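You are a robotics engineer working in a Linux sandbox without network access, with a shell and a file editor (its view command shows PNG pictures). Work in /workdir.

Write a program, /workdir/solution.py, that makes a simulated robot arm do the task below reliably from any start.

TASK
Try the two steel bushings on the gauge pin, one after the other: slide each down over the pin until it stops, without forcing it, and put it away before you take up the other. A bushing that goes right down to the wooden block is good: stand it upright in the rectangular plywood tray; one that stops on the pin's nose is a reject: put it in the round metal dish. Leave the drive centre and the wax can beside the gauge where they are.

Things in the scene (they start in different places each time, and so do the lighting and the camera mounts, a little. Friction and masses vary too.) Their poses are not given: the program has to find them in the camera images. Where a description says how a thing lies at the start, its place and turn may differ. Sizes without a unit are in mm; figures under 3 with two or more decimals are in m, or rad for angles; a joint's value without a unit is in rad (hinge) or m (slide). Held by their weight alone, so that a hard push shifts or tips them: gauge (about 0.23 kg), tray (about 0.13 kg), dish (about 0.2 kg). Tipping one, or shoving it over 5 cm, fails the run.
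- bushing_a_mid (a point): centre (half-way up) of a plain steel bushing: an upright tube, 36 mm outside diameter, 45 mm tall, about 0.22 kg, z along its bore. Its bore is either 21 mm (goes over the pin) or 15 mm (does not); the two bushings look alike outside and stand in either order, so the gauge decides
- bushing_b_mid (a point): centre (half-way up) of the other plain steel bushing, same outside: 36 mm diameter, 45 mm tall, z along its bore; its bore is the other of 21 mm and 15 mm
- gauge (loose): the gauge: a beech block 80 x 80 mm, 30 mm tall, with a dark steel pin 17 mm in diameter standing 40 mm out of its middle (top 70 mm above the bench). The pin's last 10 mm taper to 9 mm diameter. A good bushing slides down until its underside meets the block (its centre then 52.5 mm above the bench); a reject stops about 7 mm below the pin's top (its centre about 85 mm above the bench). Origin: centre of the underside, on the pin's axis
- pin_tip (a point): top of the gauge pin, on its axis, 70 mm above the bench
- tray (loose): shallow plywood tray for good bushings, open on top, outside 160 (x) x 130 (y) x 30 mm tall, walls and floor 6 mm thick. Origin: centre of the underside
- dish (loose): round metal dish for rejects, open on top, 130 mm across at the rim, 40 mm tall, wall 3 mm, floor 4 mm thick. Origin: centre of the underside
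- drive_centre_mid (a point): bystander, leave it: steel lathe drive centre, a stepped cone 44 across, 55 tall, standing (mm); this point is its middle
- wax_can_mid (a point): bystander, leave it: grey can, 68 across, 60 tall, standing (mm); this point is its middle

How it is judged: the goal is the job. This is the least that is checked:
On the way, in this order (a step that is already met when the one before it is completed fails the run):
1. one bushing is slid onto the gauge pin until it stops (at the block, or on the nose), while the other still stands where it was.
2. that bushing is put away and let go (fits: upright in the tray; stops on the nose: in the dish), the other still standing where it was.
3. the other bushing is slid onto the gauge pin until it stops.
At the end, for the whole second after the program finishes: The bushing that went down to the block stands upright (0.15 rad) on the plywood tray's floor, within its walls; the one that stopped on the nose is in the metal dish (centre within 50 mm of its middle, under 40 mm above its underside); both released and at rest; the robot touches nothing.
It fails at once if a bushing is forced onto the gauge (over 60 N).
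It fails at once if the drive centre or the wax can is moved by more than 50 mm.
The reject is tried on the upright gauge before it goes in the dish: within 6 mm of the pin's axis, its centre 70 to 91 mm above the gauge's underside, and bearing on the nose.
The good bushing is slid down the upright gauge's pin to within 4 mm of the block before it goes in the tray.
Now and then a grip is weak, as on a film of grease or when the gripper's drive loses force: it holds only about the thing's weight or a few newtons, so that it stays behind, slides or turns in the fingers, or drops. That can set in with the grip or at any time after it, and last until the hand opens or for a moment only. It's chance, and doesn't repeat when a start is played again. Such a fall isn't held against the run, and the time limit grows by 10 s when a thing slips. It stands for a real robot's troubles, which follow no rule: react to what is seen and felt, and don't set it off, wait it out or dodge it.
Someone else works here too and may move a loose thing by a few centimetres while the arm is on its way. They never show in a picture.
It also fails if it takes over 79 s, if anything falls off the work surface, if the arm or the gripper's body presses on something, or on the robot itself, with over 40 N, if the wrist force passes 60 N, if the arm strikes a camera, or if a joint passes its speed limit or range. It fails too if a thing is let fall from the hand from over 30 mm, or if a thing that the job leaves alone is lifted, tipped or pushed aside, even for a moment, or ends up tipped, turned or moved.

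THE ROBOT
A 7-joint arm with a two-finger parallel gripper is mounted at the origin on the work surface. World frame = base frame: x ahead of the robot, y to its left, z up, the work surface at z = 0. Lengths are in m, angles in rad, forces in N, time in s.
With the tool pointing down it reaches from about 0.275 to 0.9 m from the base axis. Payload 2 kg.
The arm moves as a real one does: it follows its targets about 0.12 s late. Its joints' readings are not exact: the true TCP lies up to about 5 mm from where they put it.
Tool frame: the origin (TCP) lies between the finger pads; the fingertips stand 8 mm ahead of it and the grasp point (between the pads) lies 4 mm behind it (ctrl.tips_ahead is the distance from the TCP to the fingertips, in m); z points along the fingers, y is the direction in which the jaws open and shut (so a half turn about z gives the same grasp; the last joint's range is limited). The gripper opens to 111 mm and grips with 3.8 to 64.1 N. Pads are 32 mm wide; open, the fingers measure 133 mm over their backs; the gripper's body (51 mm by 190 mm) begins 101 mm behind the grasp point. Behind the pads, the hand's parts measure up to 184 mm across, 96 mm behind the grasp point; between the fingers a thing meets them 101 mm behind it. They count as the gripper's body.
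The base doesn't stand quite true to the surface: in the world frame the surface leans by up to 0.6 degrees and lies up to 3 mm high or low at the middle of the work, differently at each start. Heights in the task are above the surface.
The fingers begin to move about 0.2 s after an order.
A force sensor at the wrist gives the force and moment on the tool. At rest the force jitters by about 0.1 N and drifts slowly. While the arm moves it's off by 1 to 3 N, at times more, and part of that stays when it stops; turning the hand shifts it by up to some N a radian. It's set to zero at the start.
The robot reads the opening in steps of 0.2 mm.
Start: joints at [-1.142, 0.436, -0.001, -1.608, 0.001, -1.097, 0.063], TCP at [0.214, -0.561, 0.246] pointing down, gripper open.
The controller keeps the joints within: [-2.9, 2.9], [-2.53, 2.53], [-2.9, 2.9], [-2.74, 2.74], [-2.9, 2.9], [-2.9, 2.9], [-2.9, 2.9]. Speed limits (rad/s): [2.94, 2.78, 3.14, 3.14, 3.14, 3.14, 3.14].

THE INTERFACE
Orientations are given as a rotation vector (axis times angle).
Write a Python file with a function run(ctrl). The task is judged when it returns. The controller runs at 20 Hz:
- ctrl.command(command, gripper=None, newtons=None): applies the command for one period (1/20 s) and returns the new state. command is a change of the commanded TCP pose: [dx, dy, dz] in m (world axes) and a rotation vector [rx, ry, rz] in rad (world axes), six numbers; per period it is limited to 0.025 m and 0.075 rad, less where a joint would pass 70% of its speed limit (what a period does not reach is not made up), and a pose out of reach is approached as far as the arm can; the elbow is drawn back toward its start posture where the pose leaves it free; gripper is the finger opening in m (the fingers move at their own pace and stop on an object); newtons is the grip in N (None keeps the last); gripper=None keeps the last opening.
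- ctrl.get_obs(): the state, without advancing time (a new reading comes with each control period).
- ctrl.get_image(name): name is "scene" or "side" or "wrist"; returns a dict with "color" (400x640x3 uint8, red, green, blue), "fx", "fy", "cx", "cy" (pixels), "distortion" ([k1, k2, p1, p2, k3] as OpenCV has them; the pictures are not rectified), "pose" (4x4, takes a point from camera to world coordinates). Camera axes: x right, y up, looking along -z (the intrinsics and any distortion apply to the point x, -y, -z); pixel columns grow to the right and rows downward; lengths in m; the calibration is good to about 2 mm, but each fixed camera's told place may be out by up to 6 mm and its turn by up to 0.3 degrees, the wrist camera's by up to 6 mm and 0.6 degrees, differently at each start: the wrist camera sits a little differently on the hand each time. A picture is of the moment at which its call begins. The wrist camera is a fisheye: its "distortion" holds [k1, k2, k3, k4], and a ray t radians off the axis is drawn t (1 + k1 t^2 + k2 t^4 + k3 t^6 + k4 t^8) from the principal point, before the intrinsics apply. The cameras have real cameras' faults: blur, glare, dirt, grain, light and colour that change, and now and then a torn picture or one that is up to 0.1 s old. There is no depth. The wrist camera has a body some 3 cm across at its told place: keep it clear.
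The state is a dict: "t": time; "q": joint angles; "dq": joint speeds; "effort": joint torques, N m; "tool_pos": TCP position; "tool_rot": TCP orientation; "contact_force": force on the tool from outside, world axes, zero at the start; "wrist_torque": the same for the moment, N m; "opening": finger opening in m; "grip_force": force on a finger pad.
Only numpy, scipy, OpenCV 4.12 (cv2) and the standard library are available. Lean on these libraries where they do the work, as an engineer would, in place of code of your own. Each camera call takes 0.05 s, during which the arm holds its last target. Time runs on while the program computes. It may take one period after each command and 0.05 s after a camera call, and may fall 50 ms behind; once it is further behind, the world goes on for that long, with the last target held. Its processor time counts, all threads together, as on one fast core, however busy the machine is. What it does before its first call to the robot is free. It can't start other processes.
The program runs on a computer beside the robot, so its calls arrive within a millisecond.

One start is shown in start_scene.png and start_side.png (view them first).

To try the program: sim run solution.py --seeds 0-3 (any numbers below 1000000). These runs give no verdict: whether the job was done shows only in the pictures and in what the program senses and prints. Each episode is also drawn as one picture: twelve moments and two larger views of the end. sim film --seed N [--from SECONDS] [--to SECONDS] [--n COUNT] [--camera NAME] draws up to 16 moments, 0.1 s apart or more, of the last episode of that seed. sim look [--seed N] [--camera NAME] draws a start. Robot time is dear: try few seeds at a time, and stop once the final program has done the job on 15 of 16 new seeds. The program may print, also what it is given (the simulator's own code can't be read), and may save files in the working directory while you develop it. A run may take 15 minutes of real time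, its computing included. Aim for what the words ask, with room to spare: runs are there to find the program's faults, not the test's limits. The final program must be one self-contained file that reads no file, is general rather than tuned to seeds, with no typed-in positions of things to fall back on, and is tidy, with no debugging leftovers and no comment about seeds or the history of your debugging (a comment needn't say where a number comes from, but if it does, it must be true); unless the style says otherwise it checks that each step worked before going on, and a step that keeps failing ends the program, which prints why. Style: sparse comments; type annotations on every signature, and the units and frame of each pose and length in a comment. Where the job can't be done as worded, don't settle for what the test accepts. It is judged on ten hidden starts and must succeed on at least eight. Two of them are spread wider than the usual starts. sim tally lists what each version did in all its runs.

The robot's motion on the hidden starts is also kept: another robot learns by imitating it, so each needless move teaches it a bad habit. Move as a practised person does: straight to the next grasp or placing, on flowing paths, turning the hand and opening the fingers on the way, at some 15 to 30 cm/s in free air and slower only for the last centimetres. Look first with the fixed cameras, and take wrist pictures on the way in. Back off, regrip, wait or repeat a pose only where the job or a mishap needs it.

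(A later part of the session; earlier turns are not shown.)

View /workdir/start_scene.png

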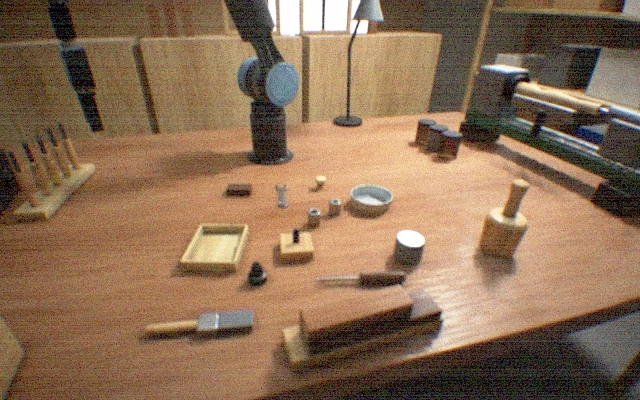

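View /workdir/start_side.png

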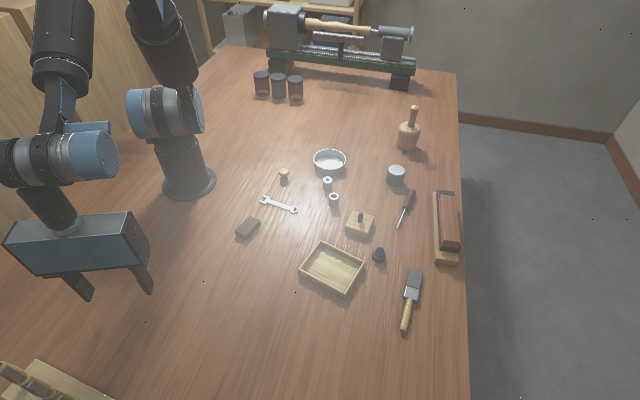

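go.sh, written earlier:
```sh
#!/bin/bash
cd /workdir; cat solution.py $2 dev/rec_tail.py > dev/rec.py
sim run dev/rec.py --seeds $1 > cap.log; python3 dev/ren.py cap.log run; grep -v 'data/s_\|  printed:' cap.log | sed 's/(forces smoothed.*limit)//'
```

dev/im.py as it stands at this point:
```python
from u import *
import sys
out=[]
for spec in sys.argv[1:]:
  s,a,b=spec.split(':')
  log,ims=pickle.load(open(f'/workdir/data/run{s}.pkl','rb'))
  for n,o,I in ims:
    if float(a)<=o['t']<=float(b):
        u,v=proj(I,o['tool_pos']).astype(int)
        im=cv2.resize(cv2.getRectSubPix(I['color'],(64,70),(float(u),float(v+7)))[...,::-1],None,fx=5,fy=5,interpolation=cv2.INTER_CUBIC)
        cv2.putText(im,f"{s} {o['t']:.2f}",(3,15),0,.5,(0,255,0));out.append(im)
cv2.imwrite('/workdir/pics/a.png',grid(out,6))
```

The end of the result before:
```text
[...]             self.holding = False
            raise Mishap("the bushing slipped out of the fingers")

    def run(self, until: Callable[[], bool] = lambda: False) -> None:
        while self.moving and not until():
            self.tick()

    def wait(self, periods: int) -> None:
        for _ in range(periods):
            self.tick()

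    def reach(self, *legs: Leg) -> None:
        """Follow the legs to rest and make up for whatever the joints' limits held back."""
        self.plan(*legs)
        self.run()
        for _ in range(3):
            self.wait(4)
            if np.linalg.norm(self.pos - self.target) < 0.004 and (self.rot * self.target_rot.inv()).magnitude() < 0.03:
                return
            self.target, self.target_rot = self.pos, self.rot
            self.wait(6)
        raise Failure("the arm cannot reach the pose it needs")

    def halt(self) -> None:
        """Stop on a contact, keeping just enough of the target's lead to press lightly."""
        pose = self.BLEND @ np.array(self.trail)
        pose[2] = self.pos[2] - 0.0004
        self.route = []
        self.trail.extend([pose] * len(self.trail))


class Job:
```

```bash
cd /workdir; cat > dev/ends.py <<'E'
import re,sys,cv2,numpy as np
out=[]
for s,f in re.findall(r'seed (\d+) drawn, picture: (\S+)',open(sys.argv[1]).read()):
    im=cv2.imread(f)[675:]
    side=cv2.resize(im[90:410,780:1120],(510,480),interpolation=cv2.INTER_CUBIC);w=cv2.resize(im[110:370,200:400],(370,480))
    t=np.hstack([side,w]);cv2.putText(t,s,(5,25),0,.9,(0,255,0),2);out.append(t)
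while len(out)%2: out.append(out[0]*0)
cv2.imwrite('pics/a.png',np.vstack([np.hstack(out[i:i+2]) for i in range(0,len(out),2)]))
E
sim run solution.py --seeds 1000-1007 > f1.log; grep -v 'drawn\|printed:' f1.log | sed 's/(forces smoothed.*limit)//'; python3 dev/ends.py f1.log
```

View /workdir/pics/a.png

```text
seed 1000: ran (25.75 s, 0.4 s of it while the program computed)
  peaks : {'wrist_N': 23.32, 'joint_speed': 0.21}; upsets: ['bushing_a was moved 30 mm at 2.0 s']
      2.6 s  following a shift at the bushing
     10.0 s  good: down to the block
     19.9 s  reject: stopped on the nose
     24.4 s  both bushings are sorted
seed 1001: ran (28.17 s, 0.42 s of it while the program computed)
  peaks : {'wrist_N': 23.88, 'joint_speed': 0.21}; upsets: ['bushing_a was moved 31 mm at 3.2 s']
      8.3 s  reject: stopped on the nose
     14.8 s  following a shift at the bushing
     22.0 s  good: down to the block
     26.9 s  both bushings are sorted
seed 1002: ran (25.44 s, 0.44 s of it while the program computed)
  peaks : {'wrist_N': 33.99, 'joint_speed': 0.46}
      9.5 s  good: down to the block
     19.9 s  reject: stopped on the nose
     24.1 s  both bushings are sorted
seed 1003: ran (28.41 s, 0.41 s of it while the program computed)
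  peaks : {'wrist_N': 40.19, 'joint_speed': 0.29}; upsets: ['bushing_a was moved 34 mm at 2.9 s']
      8.9 s  reject: stopped on the nose
     13.0 s  following a shift at the bushing
     22.2 s  good: down to the block
     27.1 s  both bushings are sorted
seed 1004: ran (26.82 s, 0.67 s of it while the program computed)
  peaks : {'wrist_N': 21.81, 'joint_speed': 0.21}; upsets: ['bushing_a was moved 32 mm at 3.6 s']
      8.4 s  reject: stopped on the nose
     14.0 s  following a shift at the bushing
     20.7 s  good: down to the block
     25.5 s  both bushings are sorted
seed 1005: ran (27.75 s, 0.55 s of it while the program computed)
  peaks : {'wrist_N': 22.67, 'joint_speed': 0.22}
      8.2 s  reject: stopped on the nose
     21.2 s  good: down to the block
     26.4 s  both bushings are sorted
seed 1006: ran (26.27 s, 0.37 s of it while the program computed)
  peaks : {'wrist_N': 20.98, 'joint_speed': 0.33}; upsets: ['bushing_a was moved 27 mm at 2.6 s']
      2.9 s  following a shift at the bushing
      9.6 s  good: down to the block
     20.4 s  reject: stopped on the nose
     25.0 s  both bushings are sorted
seed 1007: ran (28.77 s, 0.42 s of it while the program computed)
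  peaks : {'wrist_N': 32.03, 'joint_speed': 0.3}; upsets: ['bushing_a was moved 19 mm at 2.5 s']
      3.2 s  following a shift at the bushing
     10.9 s  the bushing has shifted in the fingers: gripping afresh
     11.9 s  good: down to the block
     22.9 s  reject: stopped on the nose
     27.5 s  both bushings are sorted
8 run
```

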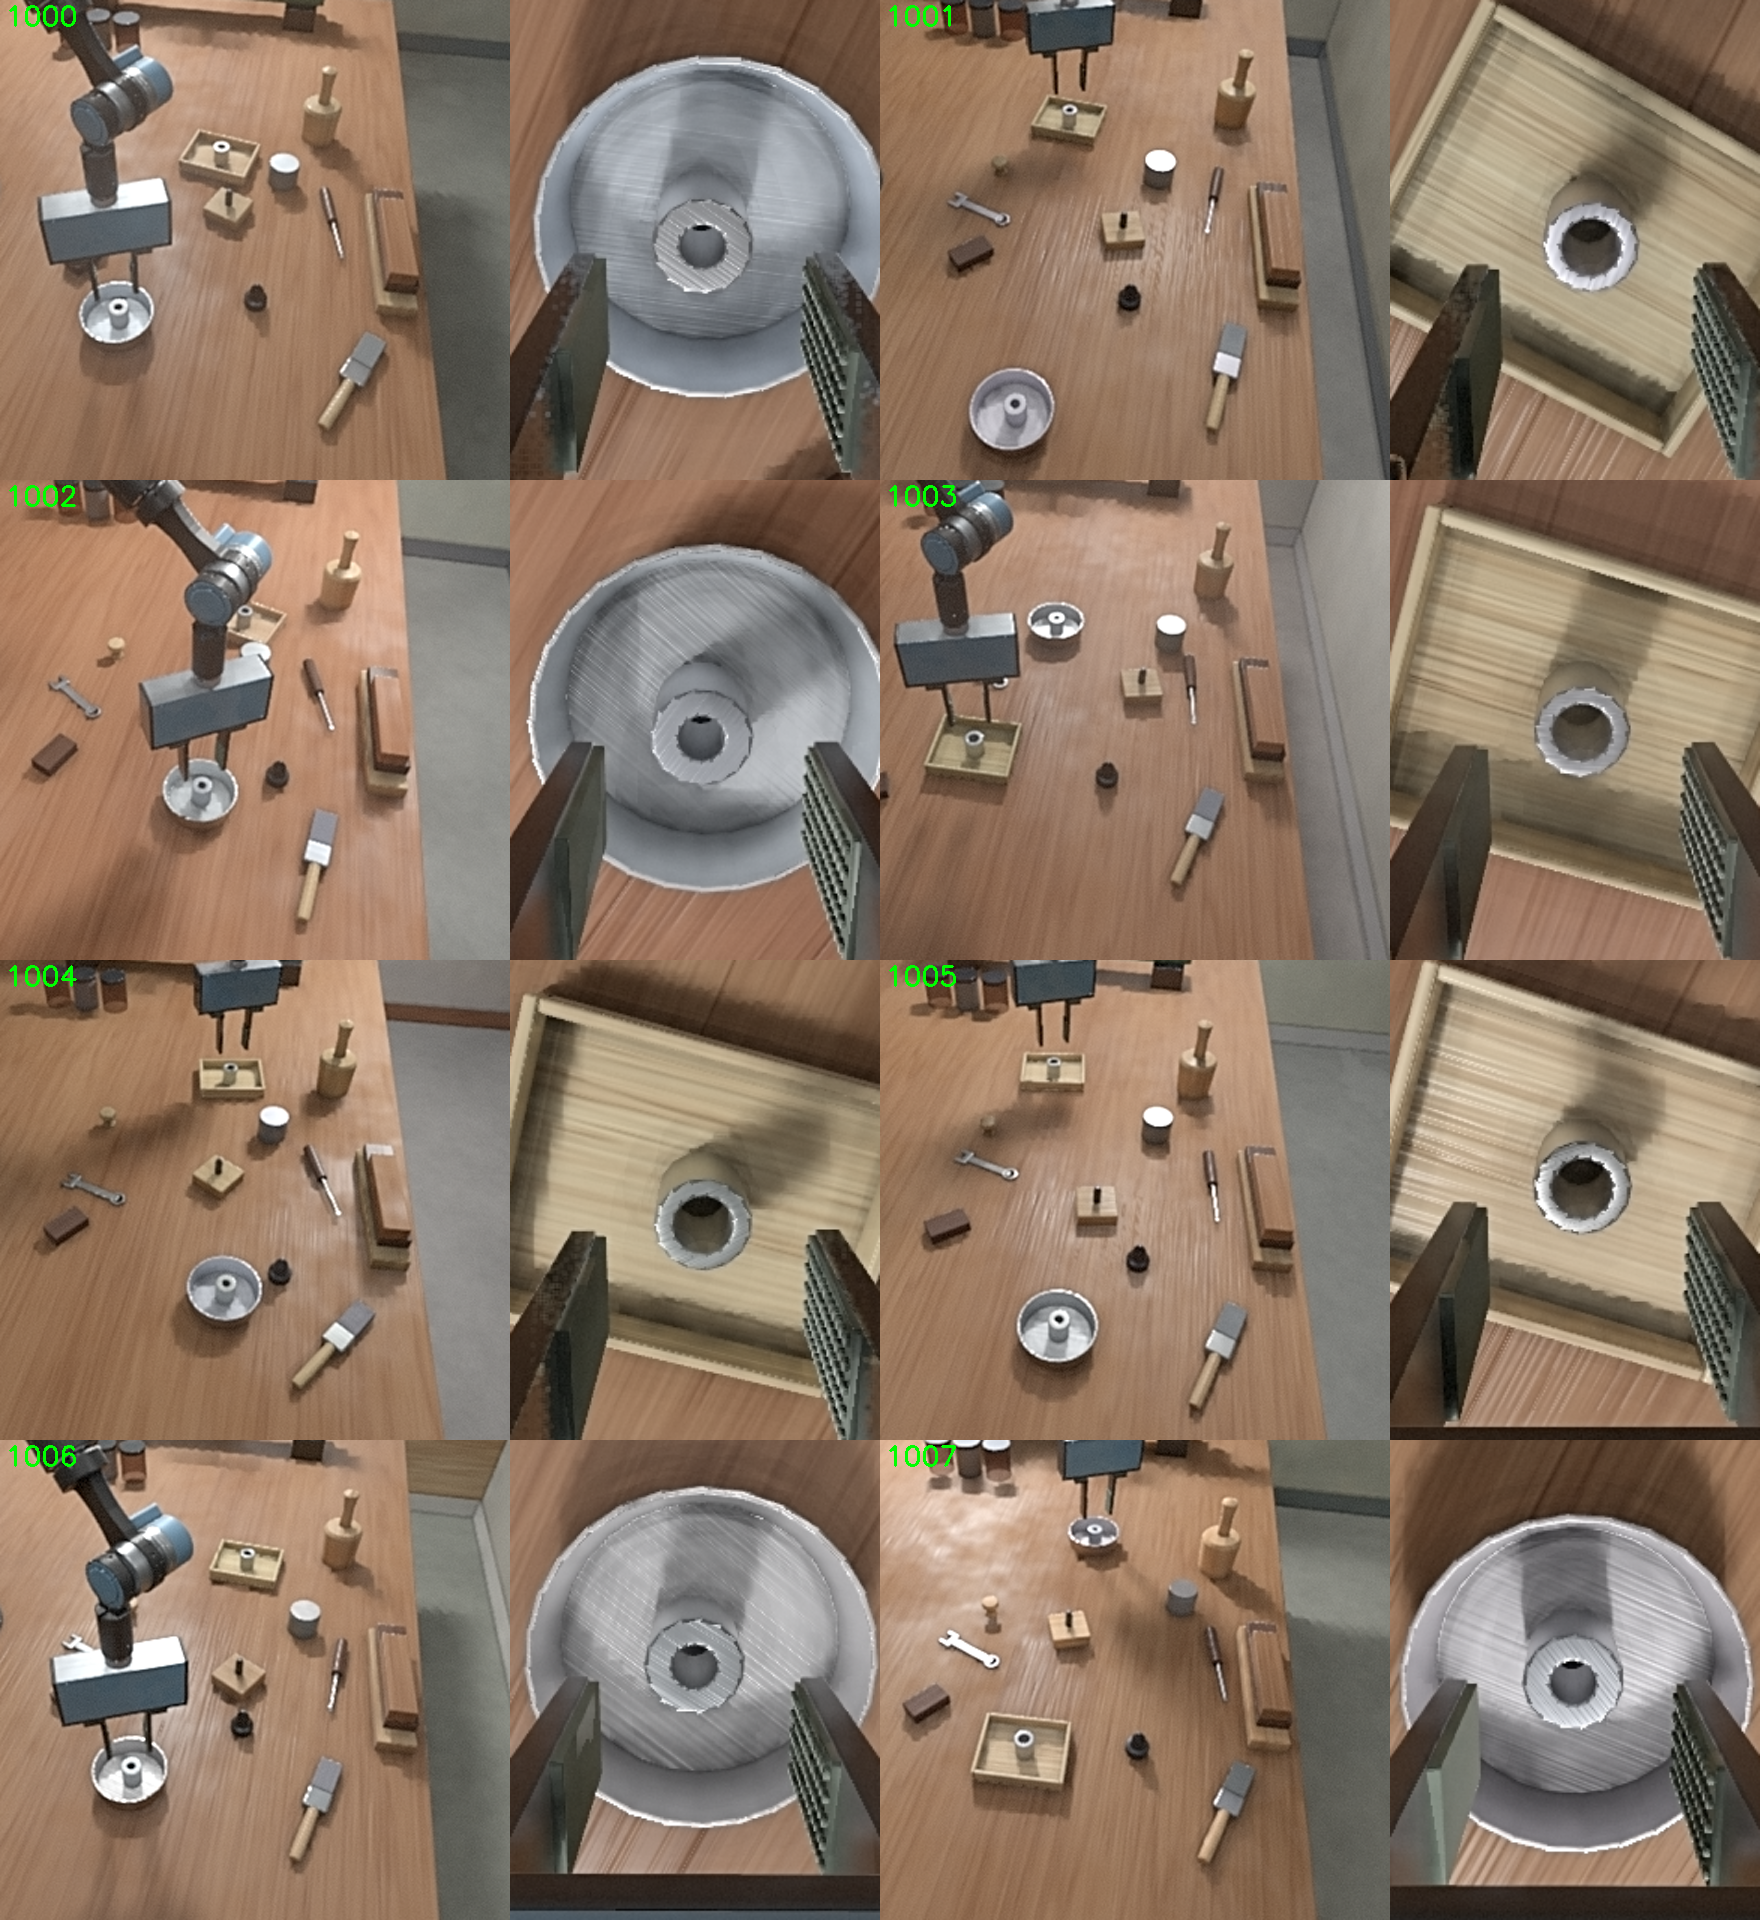

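```bash
cd /workdir; sim run solution.py --seeds 1008-1015 > f2.log; grep -v 'drawn\|printed:' f2.log | sed 's/(forces smoothed.*limit)//'; python3 dev/ends.py f2.log
```

```text
seed 1008: ran (27.09 s, 0.44 s of it while the program computed)
  peaks : {'wrist_N': 21.55, 'joint_speed': 0.23}; upsets: ['bushing_a was moved 19 mm at 2.9 s']
      3.4 s  following a shift at the bushing
     10.2 s  good: down to the block
     21.6 s  reject: stopped on the nose
     25.8 s  both bushings are sorted
seed 1009: ran (27.92 s, 0.72 s of it while the program computed)
  peaks : {'wrist_N': 25.06, 'joint_speed': 0.44}; upsets: ['bushing_a was moved 32 mm at 2.9 s']
      3.7 s  following a shift at the bushing
      9.2 s  reject: stopped on the nose
     15.6 s  the grip is weak: gripping afresh
     21.8 s  good: down to the block
     26.6 s  both bushings are sorted
seed 1010: ran (25.27 s, 0.47 s of it while the program computed)
  peaks : {'wrist_N': 20.95, 'joint_speed': 0.2}
      9.8 s  good: down to the block
     20.0 s  reject: stopped on the nose
     24.0 s  both bushings are sorted
seed 1011: ran (27.74 s, 0.44 s of it while the program computed)
  peaks : {'wrist_N': 28.55, 'joint_speed': 0.24}; upsets: ['bushing_a was moved 32 mm at 2.6 s']
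      2.9 s  following a shift at the bushing
     10.1 s  good: down to the block
     21.2 s  the bushing has shifted in the fingers: gripping afresh
     22.1 s  reject: stopped on the nose
     26.4 s  both bushings are sorted
seed 1012: ran (28.51 s, 0.46 s of it while the program computed)
  peaks : {'wrist_N': 21.2, 'joint_speed': 0.24}
      8.6 s  reject: stopped on the nose
     22.2 s  good: down to the block
     27.2 s  both bushings are sorted
seed 1013: ran (26.19 s, 0.44 s of it while the program computed)
  peaks : {'wrist_N': 18.03, 'joint_speed': 0.18}; upsets: ['bushing_a was moved 30 mm at 3.2 s']
      8.2 s  reject: stopped on the nose
     13.9 s  following a shift at the bushing
     20.7 s  good: down to the block
     24.9 s  both bushings are sorted
seed 1014: ran (26.52 s, 0.47 s of it while the program computed)
  peaks : {'wrist_N': 28.27, 'joint_speed': 0.22}
      9.9 s  good: down to the block
     20.9 s  reject: stopped on the nose
     25.2 s  both bushings are sorted
seed 1015: ran (27.87 s, 0.67 s of it while the program computed)
  peaks : {'wrist_N': 19.61, 'joint_speed': 0.39}; upsets: ['bushing_a was moved 29 mm at 2.5 s']
      2.9 s  following a shift at the bushing
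     11.0 s  good: down to the block
     21.8 s  reject: stopped on the nose
     26.6 s  both bushings are sorted
8 run
```

View /workdir/pics/a.png

```bash
cd /workdir; sim tally | tail -40; grep -n -i 'seed\|debug\|open(\|^import\|^from' solution.py; grep -i 'upsets\|slip' f1.log f2.log | sed 's/(forces smoothed.*limit)//'
```

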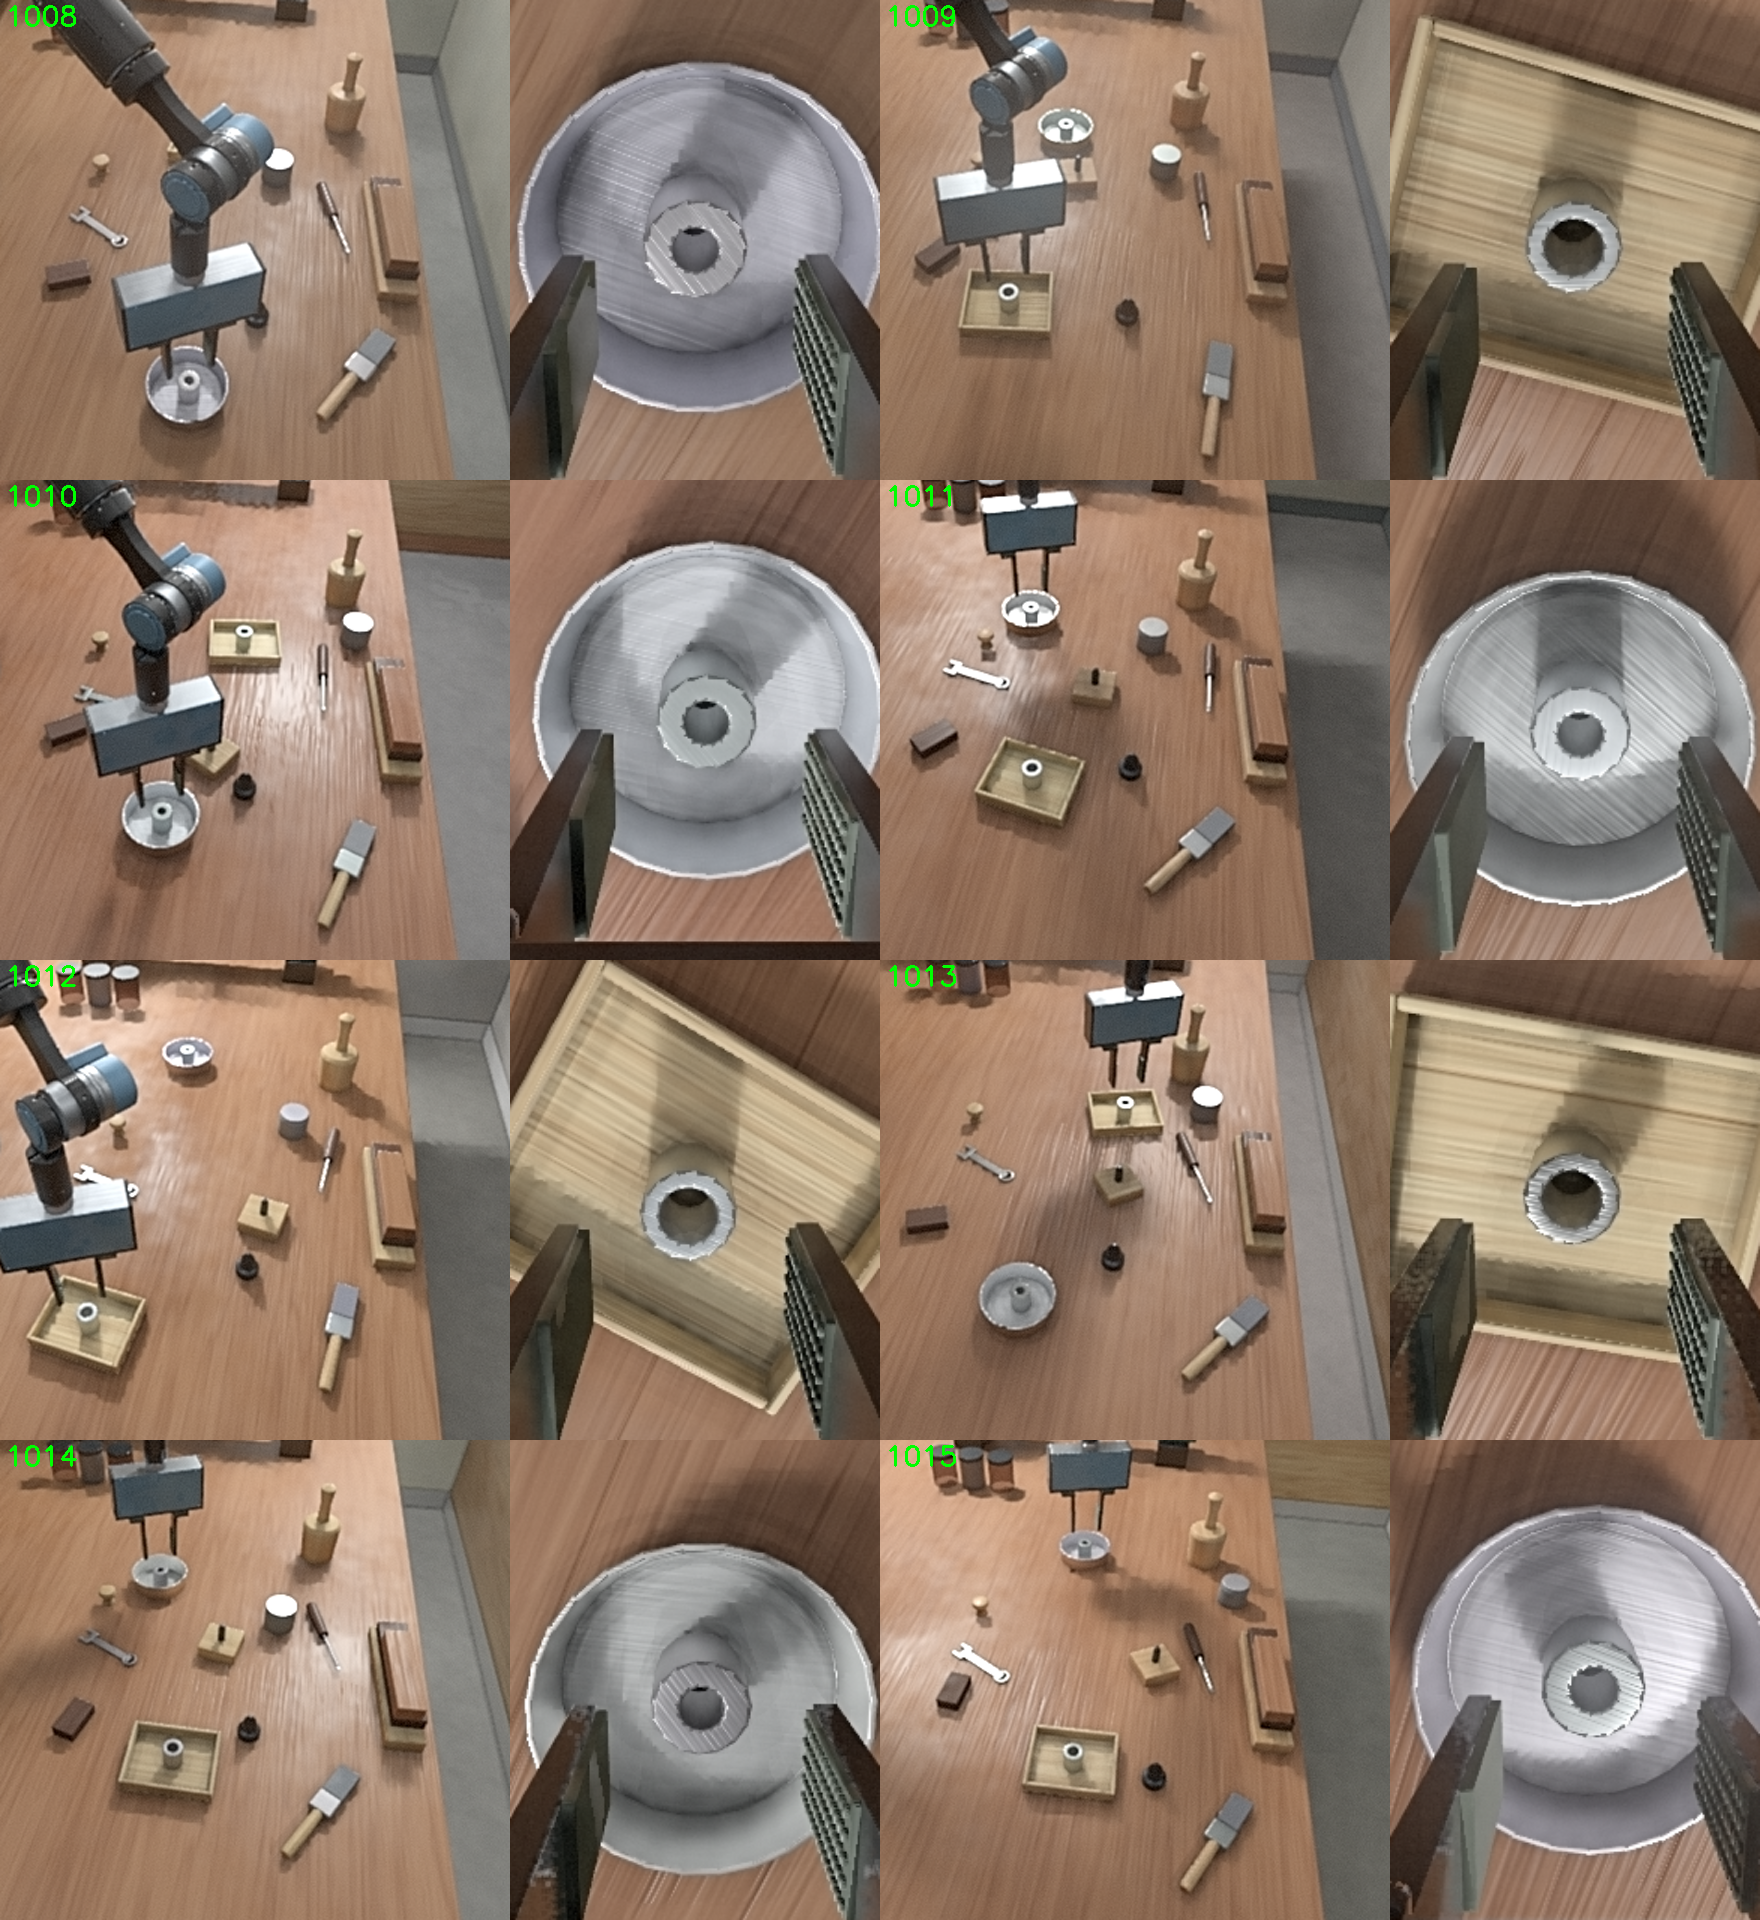

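```text
versions 1-3: 30 runs
version 4, dev/rec.py: 4 runs, on seeds 0-3; peak wrist force 42 N, highest fall 0 mm, largest shift of a thing to be left alone 0 mm
version 5, dev/rec.py: 8 runs, on seeds 0-7; peak wrist force 4 N, highest fall 0 mm, largest shift of a thing to be left alone 0 mm
version 6, dev/rec.py: 2 runs, on seeds 0-1; peak wrist force 28 N, highest fall 0 mm, largest shift of a thing to be left alone 0 mm
version 7, dev/rec.py: 6 runs, on seeds 2-7; peak wrist force 34 N, highest fall 0 mm, largest shift of a thing to be left alone 0 mm
version 8, dev/rec.py: 2 runs, on seeds 3,8; peak wrist force 30 N, highest fall 0 mm, largest shift of a thing to be left alone 0 mm
version 9, dev/rec.py: 2 runs, on seeds 9-10; peak wrist force 23 N, highest fall 72 mm, largest shift of a thing to be left alone 0 mm
version 10, dev/rec.py: 6 runs, on seeds 11-16; peak wrist force 4 N, highest fall 74 mm, largest shift of a thing to be left alone 0 mm
version 11, dev/rec.py: 8 runs, on seeds 17-24; peak wrist force 33 N, highest fall 0 mm, largest shift of a thing to be left alone 3 mm
version 12, dev/rec.py: 2 runs, on seeds 25-26; peak wrist force 23 N, highest fall 0 mm, largest shift of a thing to be left alone 0 mm
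version 13, dev/rec.py: 2 runs, on seeds 27-28; peak wrist force 32 N, highest fall 88 mm, largest shift of a thing to be left alone 0 mm
version 14, dev/rec.py: 8 runs, on seeds 29-36; peak wrist force 36 N, highest fall 1 mm, largest shift of a thing to be left alone 0 mm
version 15, solution.py as it stands: 16 runs, on seeds 1000-1015; peak wrist force 40 N, highest fall 0 mm, largest shift of a thing to be left alone 0 mm
9:from __future__ import annotations
11:from collections import deque
12:from collections.abc import Callable, Iterable
13:from dataclasses import dataclass
14:from typing import Any
16:import cv2
17:import numpy as np
18:from scipy import fft, ndimage
19:from scipy.optimize import least_squares
20:from scipy.spatial.transform import Rotation
f1.log:  peaks : {'wrist_N': 23.32, 'joint_speed': 0.21}; upsets: ['bushing_a was moved 30 mm at 2.0 s']
f1.log:  peaks : {'wrist_N': 23.88, 'joint_speed': 0.21}; upsets: ['bushing_a was moved 31 mm at 3.2 s']
f1.log:  peaks : {'wrist_N': 40.19, 'joint_speed': 0.29}; upsets: ['bushing_a was moved 34 mm at 2.9 s']
f1.log:  peaks : {'wrist_N': 21.81, 'joint_speed': 0.21}; upsets: ['bushing_a was moved 32 mm at 3.6 s']
f1.log:  peaks : {'wrist_N': 20.98, 'joint_speed': 0.33}; upsets: ['bushing_a was moved 27 mm at 2.6 s']
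f1.log:  peaks : {'wrist_N': 32.03, 'joint_speed': 0.3}; upsets: ['bushing_a was moved 19 mm at 2.5 s']
f2.log:  peaks : {'wrist_N': 21.55, 'joint_speed': 0.23}; upsets: ['bushing_a was moved 19 mm at 2.9 s']
f2.log:  peaks : {'wrist_N': 25.06, 'joint_speed': 0.44}; upsets: ['bushing_a was moved 32 mm at 2.9 s']
f2.log:  peaks : {'wrist_N': 28.55, 'joint_speed': 0.24}; upsets: ['bushing_a was moved 32 mm at 2.6 s']
f2.log:  peaks : {'wrist_N': 18.03, 'joint_speed': 0.18}; upsets: ['bushing_a was moved 30 mm at 3.2 s']
f2.log:  peaks : {'wrist_N': 19.61, 'joint_speed': 0.39}; upsets: ['bushing_a was moved 29 mm at 2.5 s']
```

```bash
cd /workdir; ls -t *.log dev/*.log 2>/dev/null | head -40; grep -H -B1 "peaks.*\(left\|alone\|shift\|fall\|fell\)" *.log dev/*.log 2>/dev/null | cut -c1-330 | head -50; sim film --seed 1008 --from 11 --to 18 --n 6 --camera side
```

```text
f2.log
f1.log
cap.log
picture: /workdir/pics/part_4_1008.png
```

View /workdir/pics/part_4_1008.png

```bash
cd /workdir; sim tally --help 2>&1 | head; ls -lt dev pics | head -70; grep -l "seed 1[1-7]:" /tmp/bash_jobs.*/*/stdout 2>/dev/null | while read f; do echo "== $f"; grep -E "^seed (1[1-9]|2[0-4])|peaks" $f | cut -c1-300; done | head -90
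```

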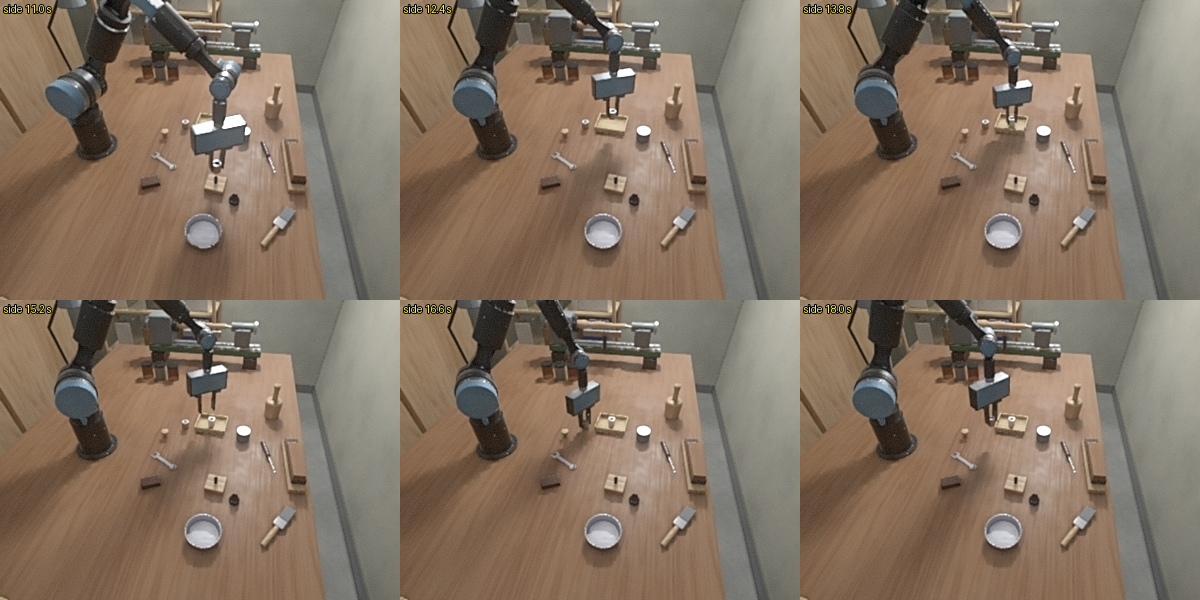

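```text
usage: sim tally [-h] [program]

positional arguments:
  program

options:
  -h, --help  show this help message and exit
pics:
total 161236
-rw-r--r-- 1 agent agent  988214 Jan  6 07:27 part_4_1008.png
-rw-r--r-- 1 agent agent 4939895 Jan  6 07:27 a.png
-rw-r--r-- 1 agent agent 1981562 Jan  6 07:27 film_96_1015.png
-rw-r--r-- 1 agent agent 1919437 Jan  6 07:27 film_96_1014.png
-rw-r--r-- 1 agent agent 1899251 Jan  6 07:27 film_96_1013.png
-rw-r--r-- 1 agent agent 1932204 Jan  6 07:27 film_96_1012.png
-rw-r--r-- 1 agent agent 1936898 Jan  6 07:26 film_96_1011.png
-rw-r--r-- 1 agent agent 1947335 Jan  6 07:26 film_96_1010.png
-rw-r--r-- 1 agent agent 1936627 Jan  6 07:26 film_96_1009.png
-rw-r--r-- 1 agent agent 1902619 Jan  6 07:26 film_96_1008.png
-rw-r--r-- 1 agent agent 1919010 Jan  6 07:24 film_88_1007.png
-rw-r--r-- 1 agent agent 1908228 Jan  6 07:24 film_88_1006.png
-rw-r--r-- 1 agent agent 1884270 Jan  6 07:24 film_88_1005.png
-rw-r--r-- 1 agent agent 1941934 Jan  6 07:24 film_88_1004.png
-rw-r--r-- 1 agent agent 1929756 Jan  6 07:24 film_88_1003.png
-rw-r--r-- 1 agent agent 1903289 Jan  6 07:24 film_88_1002.png
-rw-r--r-- 1 agent agent 1953369 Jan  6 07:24 film_88_1001.png
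-rw-r--r-- 1 agent agent 1882231 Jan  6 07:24 film_88_1000.png
-rw-r--r-- 1 agent agent 1921480 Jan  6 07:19 film_80_36.png
-rw-r--r-- 1 agent agent 1912570 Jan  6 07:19 film_80_35.png
-rw-r--r-- 1 agent agent 1923733 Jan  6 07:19 film_80_34.png
-rw-r--r-- 1 agent agent 1923334 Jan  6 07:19 film_80_33.png
-rw-r--r-- 1 agent agent 1967442 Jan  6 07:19 film_80_32.png
-rw-r--r-- 1 agent agent 1920647 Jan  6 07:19 film_80_31.png
-rw-r--r-- 1 agent agent 1937805 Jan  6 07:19 film_80_30.png
-rw-r--r-- 1 agent agent 1938303 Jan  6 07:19 film_80_29.png
-rw-r--r-- 1 agent agent 1390718 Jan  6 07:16 part_3_28.png
-rw-r--r-- 1 agent agent 1944214 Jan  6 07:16 film_72_28.png
-rw-r--r-- 1 agent agent 1940221 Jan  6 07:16 film_72_27.png
-rw-r--r-- 1 agent agent 1776618 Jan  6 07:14 film_70_26.png
-rw-r--r-- 1 agent agent 1935813 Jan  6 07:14 film_70_25.png
-rw-r--r-- 1 agent agent 1904765 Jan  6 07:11 film_68_24.png
-rw-r--r-- 1 agent agent 1918893 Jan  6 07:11 film_68_23.png
-rw-r--r-- 1 agent agent 1927395 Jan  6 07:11 film_68_22.png
-rw-r--r-- 1 agent agent 1998840 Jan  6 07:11 film_68_21.png
-rw-r--r-- 1 agent agent 1904970 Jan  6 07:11 film_68_20.png
-rw-r--r-- 1 agent agent 1977236 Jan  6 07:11 film_68_19.png
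-rw-r--r-- 1 agent agent 1926580 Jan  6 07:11 film_68_18.png
-rw-r--r-- 1 agent agent 1980909 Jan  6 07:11 film_68_17.png
-rw-r--r-- 1 agent agent 1794720 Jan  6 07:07 film_60_16.png
-rw-r--r-- 1 agent agent 1820146 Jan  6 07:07 film_60_15.png
-rw-r--r-- 1 agent agent 1841917 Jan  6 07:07 film_60_14.png
-rw-r--r-- 1 agent agent 1674221 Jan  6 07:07 film_60_13.png
-rw-r--r-- 1 agent agent 1800510 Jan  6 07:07 film_60_12.png
-rw-r--r-- 1 agent agent 1835873 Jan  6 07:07 film_60_11.png
-rw-r--r-- 1 agent agent 1027120 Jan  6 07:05 part_2_10.png
-rw-r--r-- 1 agent agent 1165089 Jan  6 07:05 part_1_10.png
-rw-r--r-- 1 agent agent 1108089 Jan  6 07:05 part_0_9.png
-rw-r--r-- 1 agent agent 1876724 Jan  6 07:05 film_54_10.png
-rw-r--r-- 1 agent agent 1879317 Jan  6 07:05 film_54_9.png
-rw-r--r-- 1 agent agent 1915744 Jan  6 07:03 f.png
-rw-r--r-- 1 agent agent 1915744 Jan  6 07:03 film_52_8.png
-rw-r--r-- 1 agent agent 1912061 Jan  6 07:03 film_52_3.png
-rw-r--r-- 1 agent agent 1953878 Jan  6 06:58 film_50_7.png
-rw-r--r-- 1 agent agent 1964577 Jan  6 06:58 film_50_6.png
-rw-r--r-- 1 agent agent 1905058 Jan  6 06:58 film_50_5.png
-rw-r--r-- 1 agent agent 1936472 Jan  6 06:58 film_50_4.png
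-rw-r--r-- 1 agent agent 1866434 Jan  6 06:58 film_50_3.png
-rw-r--r-- 1 agent agent 1933882 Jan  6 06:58 film_50_2.png
-rw-r--r-- 1 agent agent 1860738 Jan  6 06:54 film_44_1.png
-rw-r--r-- 1 agent agent 1899250 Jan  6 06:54 film_44_0.png
-rw-r--r-- 1 agent agent 1748740 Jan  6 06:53 film_42_7.png
-rw-r--r-- 1 agent agent 1715633 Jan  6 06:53 film_42_6.png
-rw-r--r-- 1 agent agent 1669135 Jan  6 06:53 film_42_5.png
-rw-r--r-- 1 agent agent 1761446 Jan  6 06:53 film_42_4.png
-rw-r--r-- 1 agent agent 1775110 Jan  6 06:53 film_42_3.png
-rw-r--r-- 1 agent agent 1797523 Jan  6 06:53 film_42_2.png
-rw-r--r-- 1 agent agent 1691786 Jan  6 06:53 film_42_1.png
```

```bash
cd /workdir; ls /tmp/bash_jobs.*/ | wc -l; ls -t /tmp/*.log /tmp/*.txt dev/* 2>/dev/null | head -30; cat dev/go.sh; grep -rl "film_60_\|film_68_" /tmp /workdir --include=* -I 2>/dev/null | head; python3 -c "
import cv2,numpy as np
ims=[cv2.imread(f'pics/film_60_{s}.png') for s in (11,12,13,14,15,16)]
ims=[cv2.resize(i,(900,int(900*ims[0].shape[0]/ims[0].shape[1]))) for i in ims]
cv2.imwrite('pics/a.png',np.vstack([np.hstack(ims[i:i+2]) for i in (0,2,4)]))"
```

View /workdir/pics/a.png

```text
1
dev/ends.py
dev/dbg_solution.py
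dev/t4.py
dev/rec.py
dev/inj.json
dev/bias.py
dev/prof.py
dev/lost.py
dev/drop.py
dev/inj.py
dev/rp.py
dev/dist.py
dev/a.py
dev/ed.py
dev/rec_tail.py
dev/im.py
dev/lg.py
dev/go.sh
dev/t3.py
dev/e1.py
dev/e1_tail.py
dev/t2.py
dev/vis.py
dev/t1.py
dev/u.py
dev/ren.py
dev/cap2.py
dev/mont.py
dev/cap.py
#!/bin/bash
cd /workdir; cat solution.py $2 dev/rec_tail.py > dev/rec.py
sim run dev/rec.py --seeds $1 > cap.log; python3 dev/ren.py cap.log run; grep -v 'data/s_\|  printed:' cap.log | sed 's/(forces smoothed.*limit)//'
```

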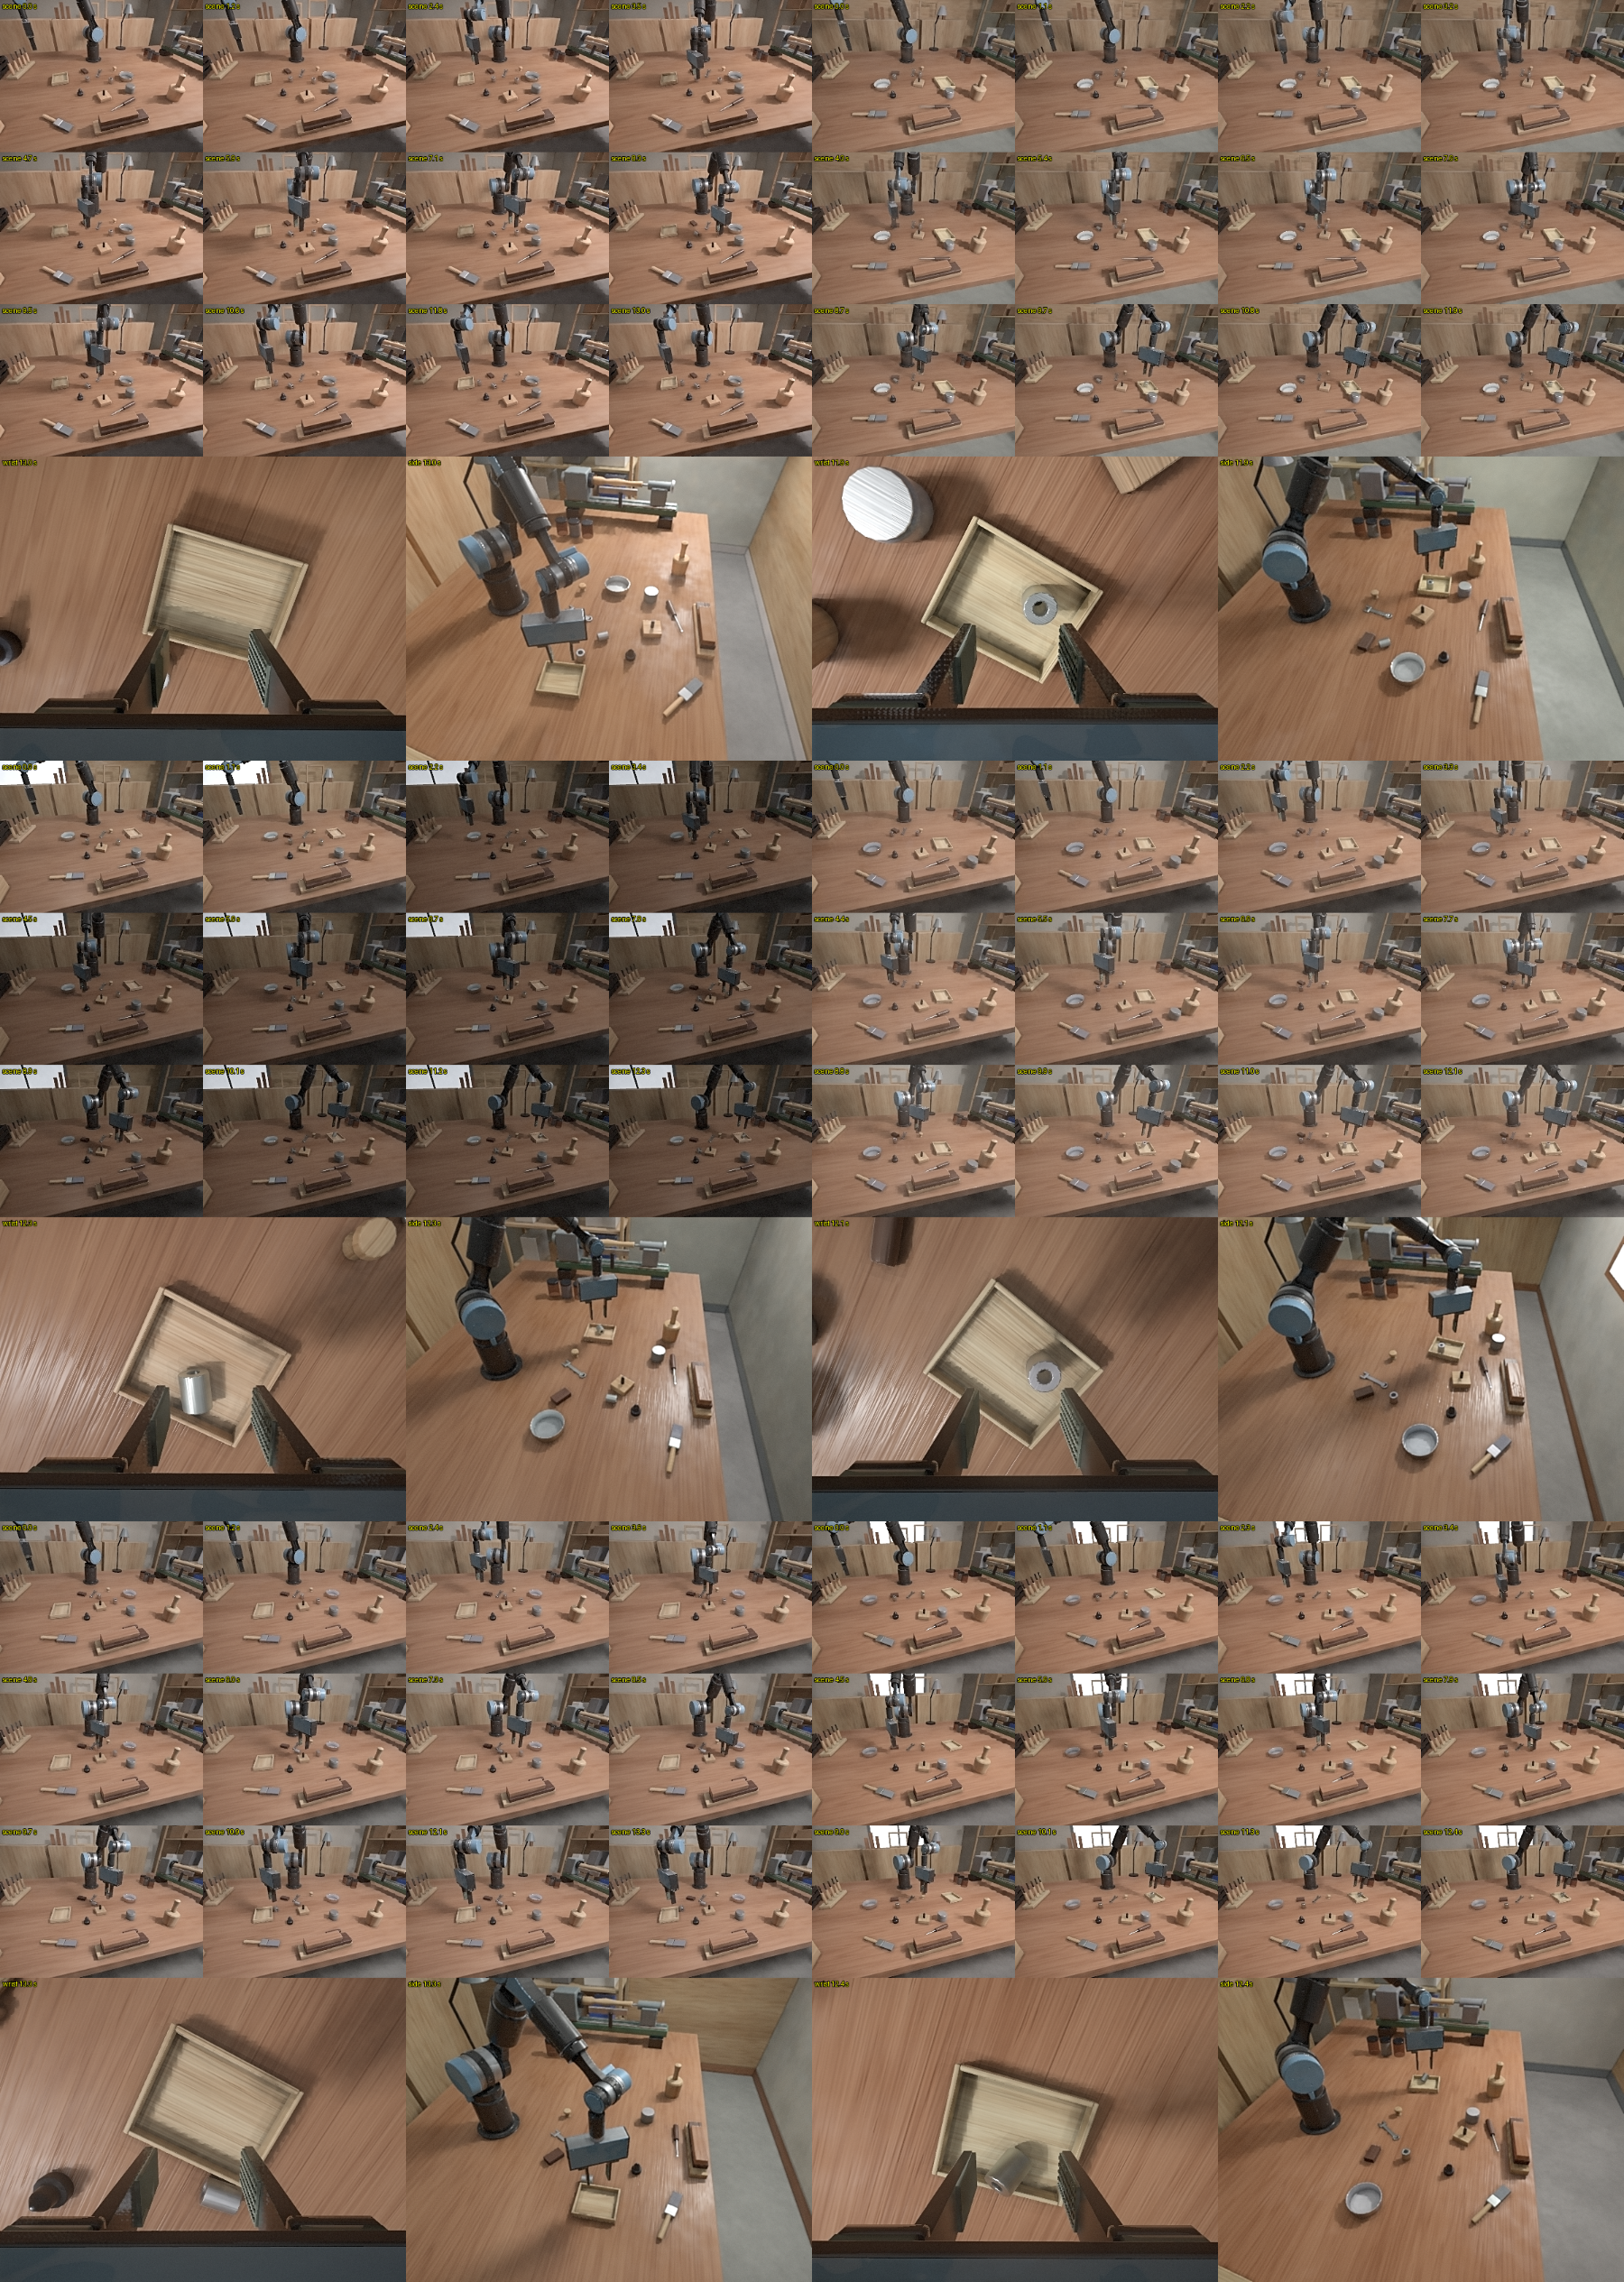

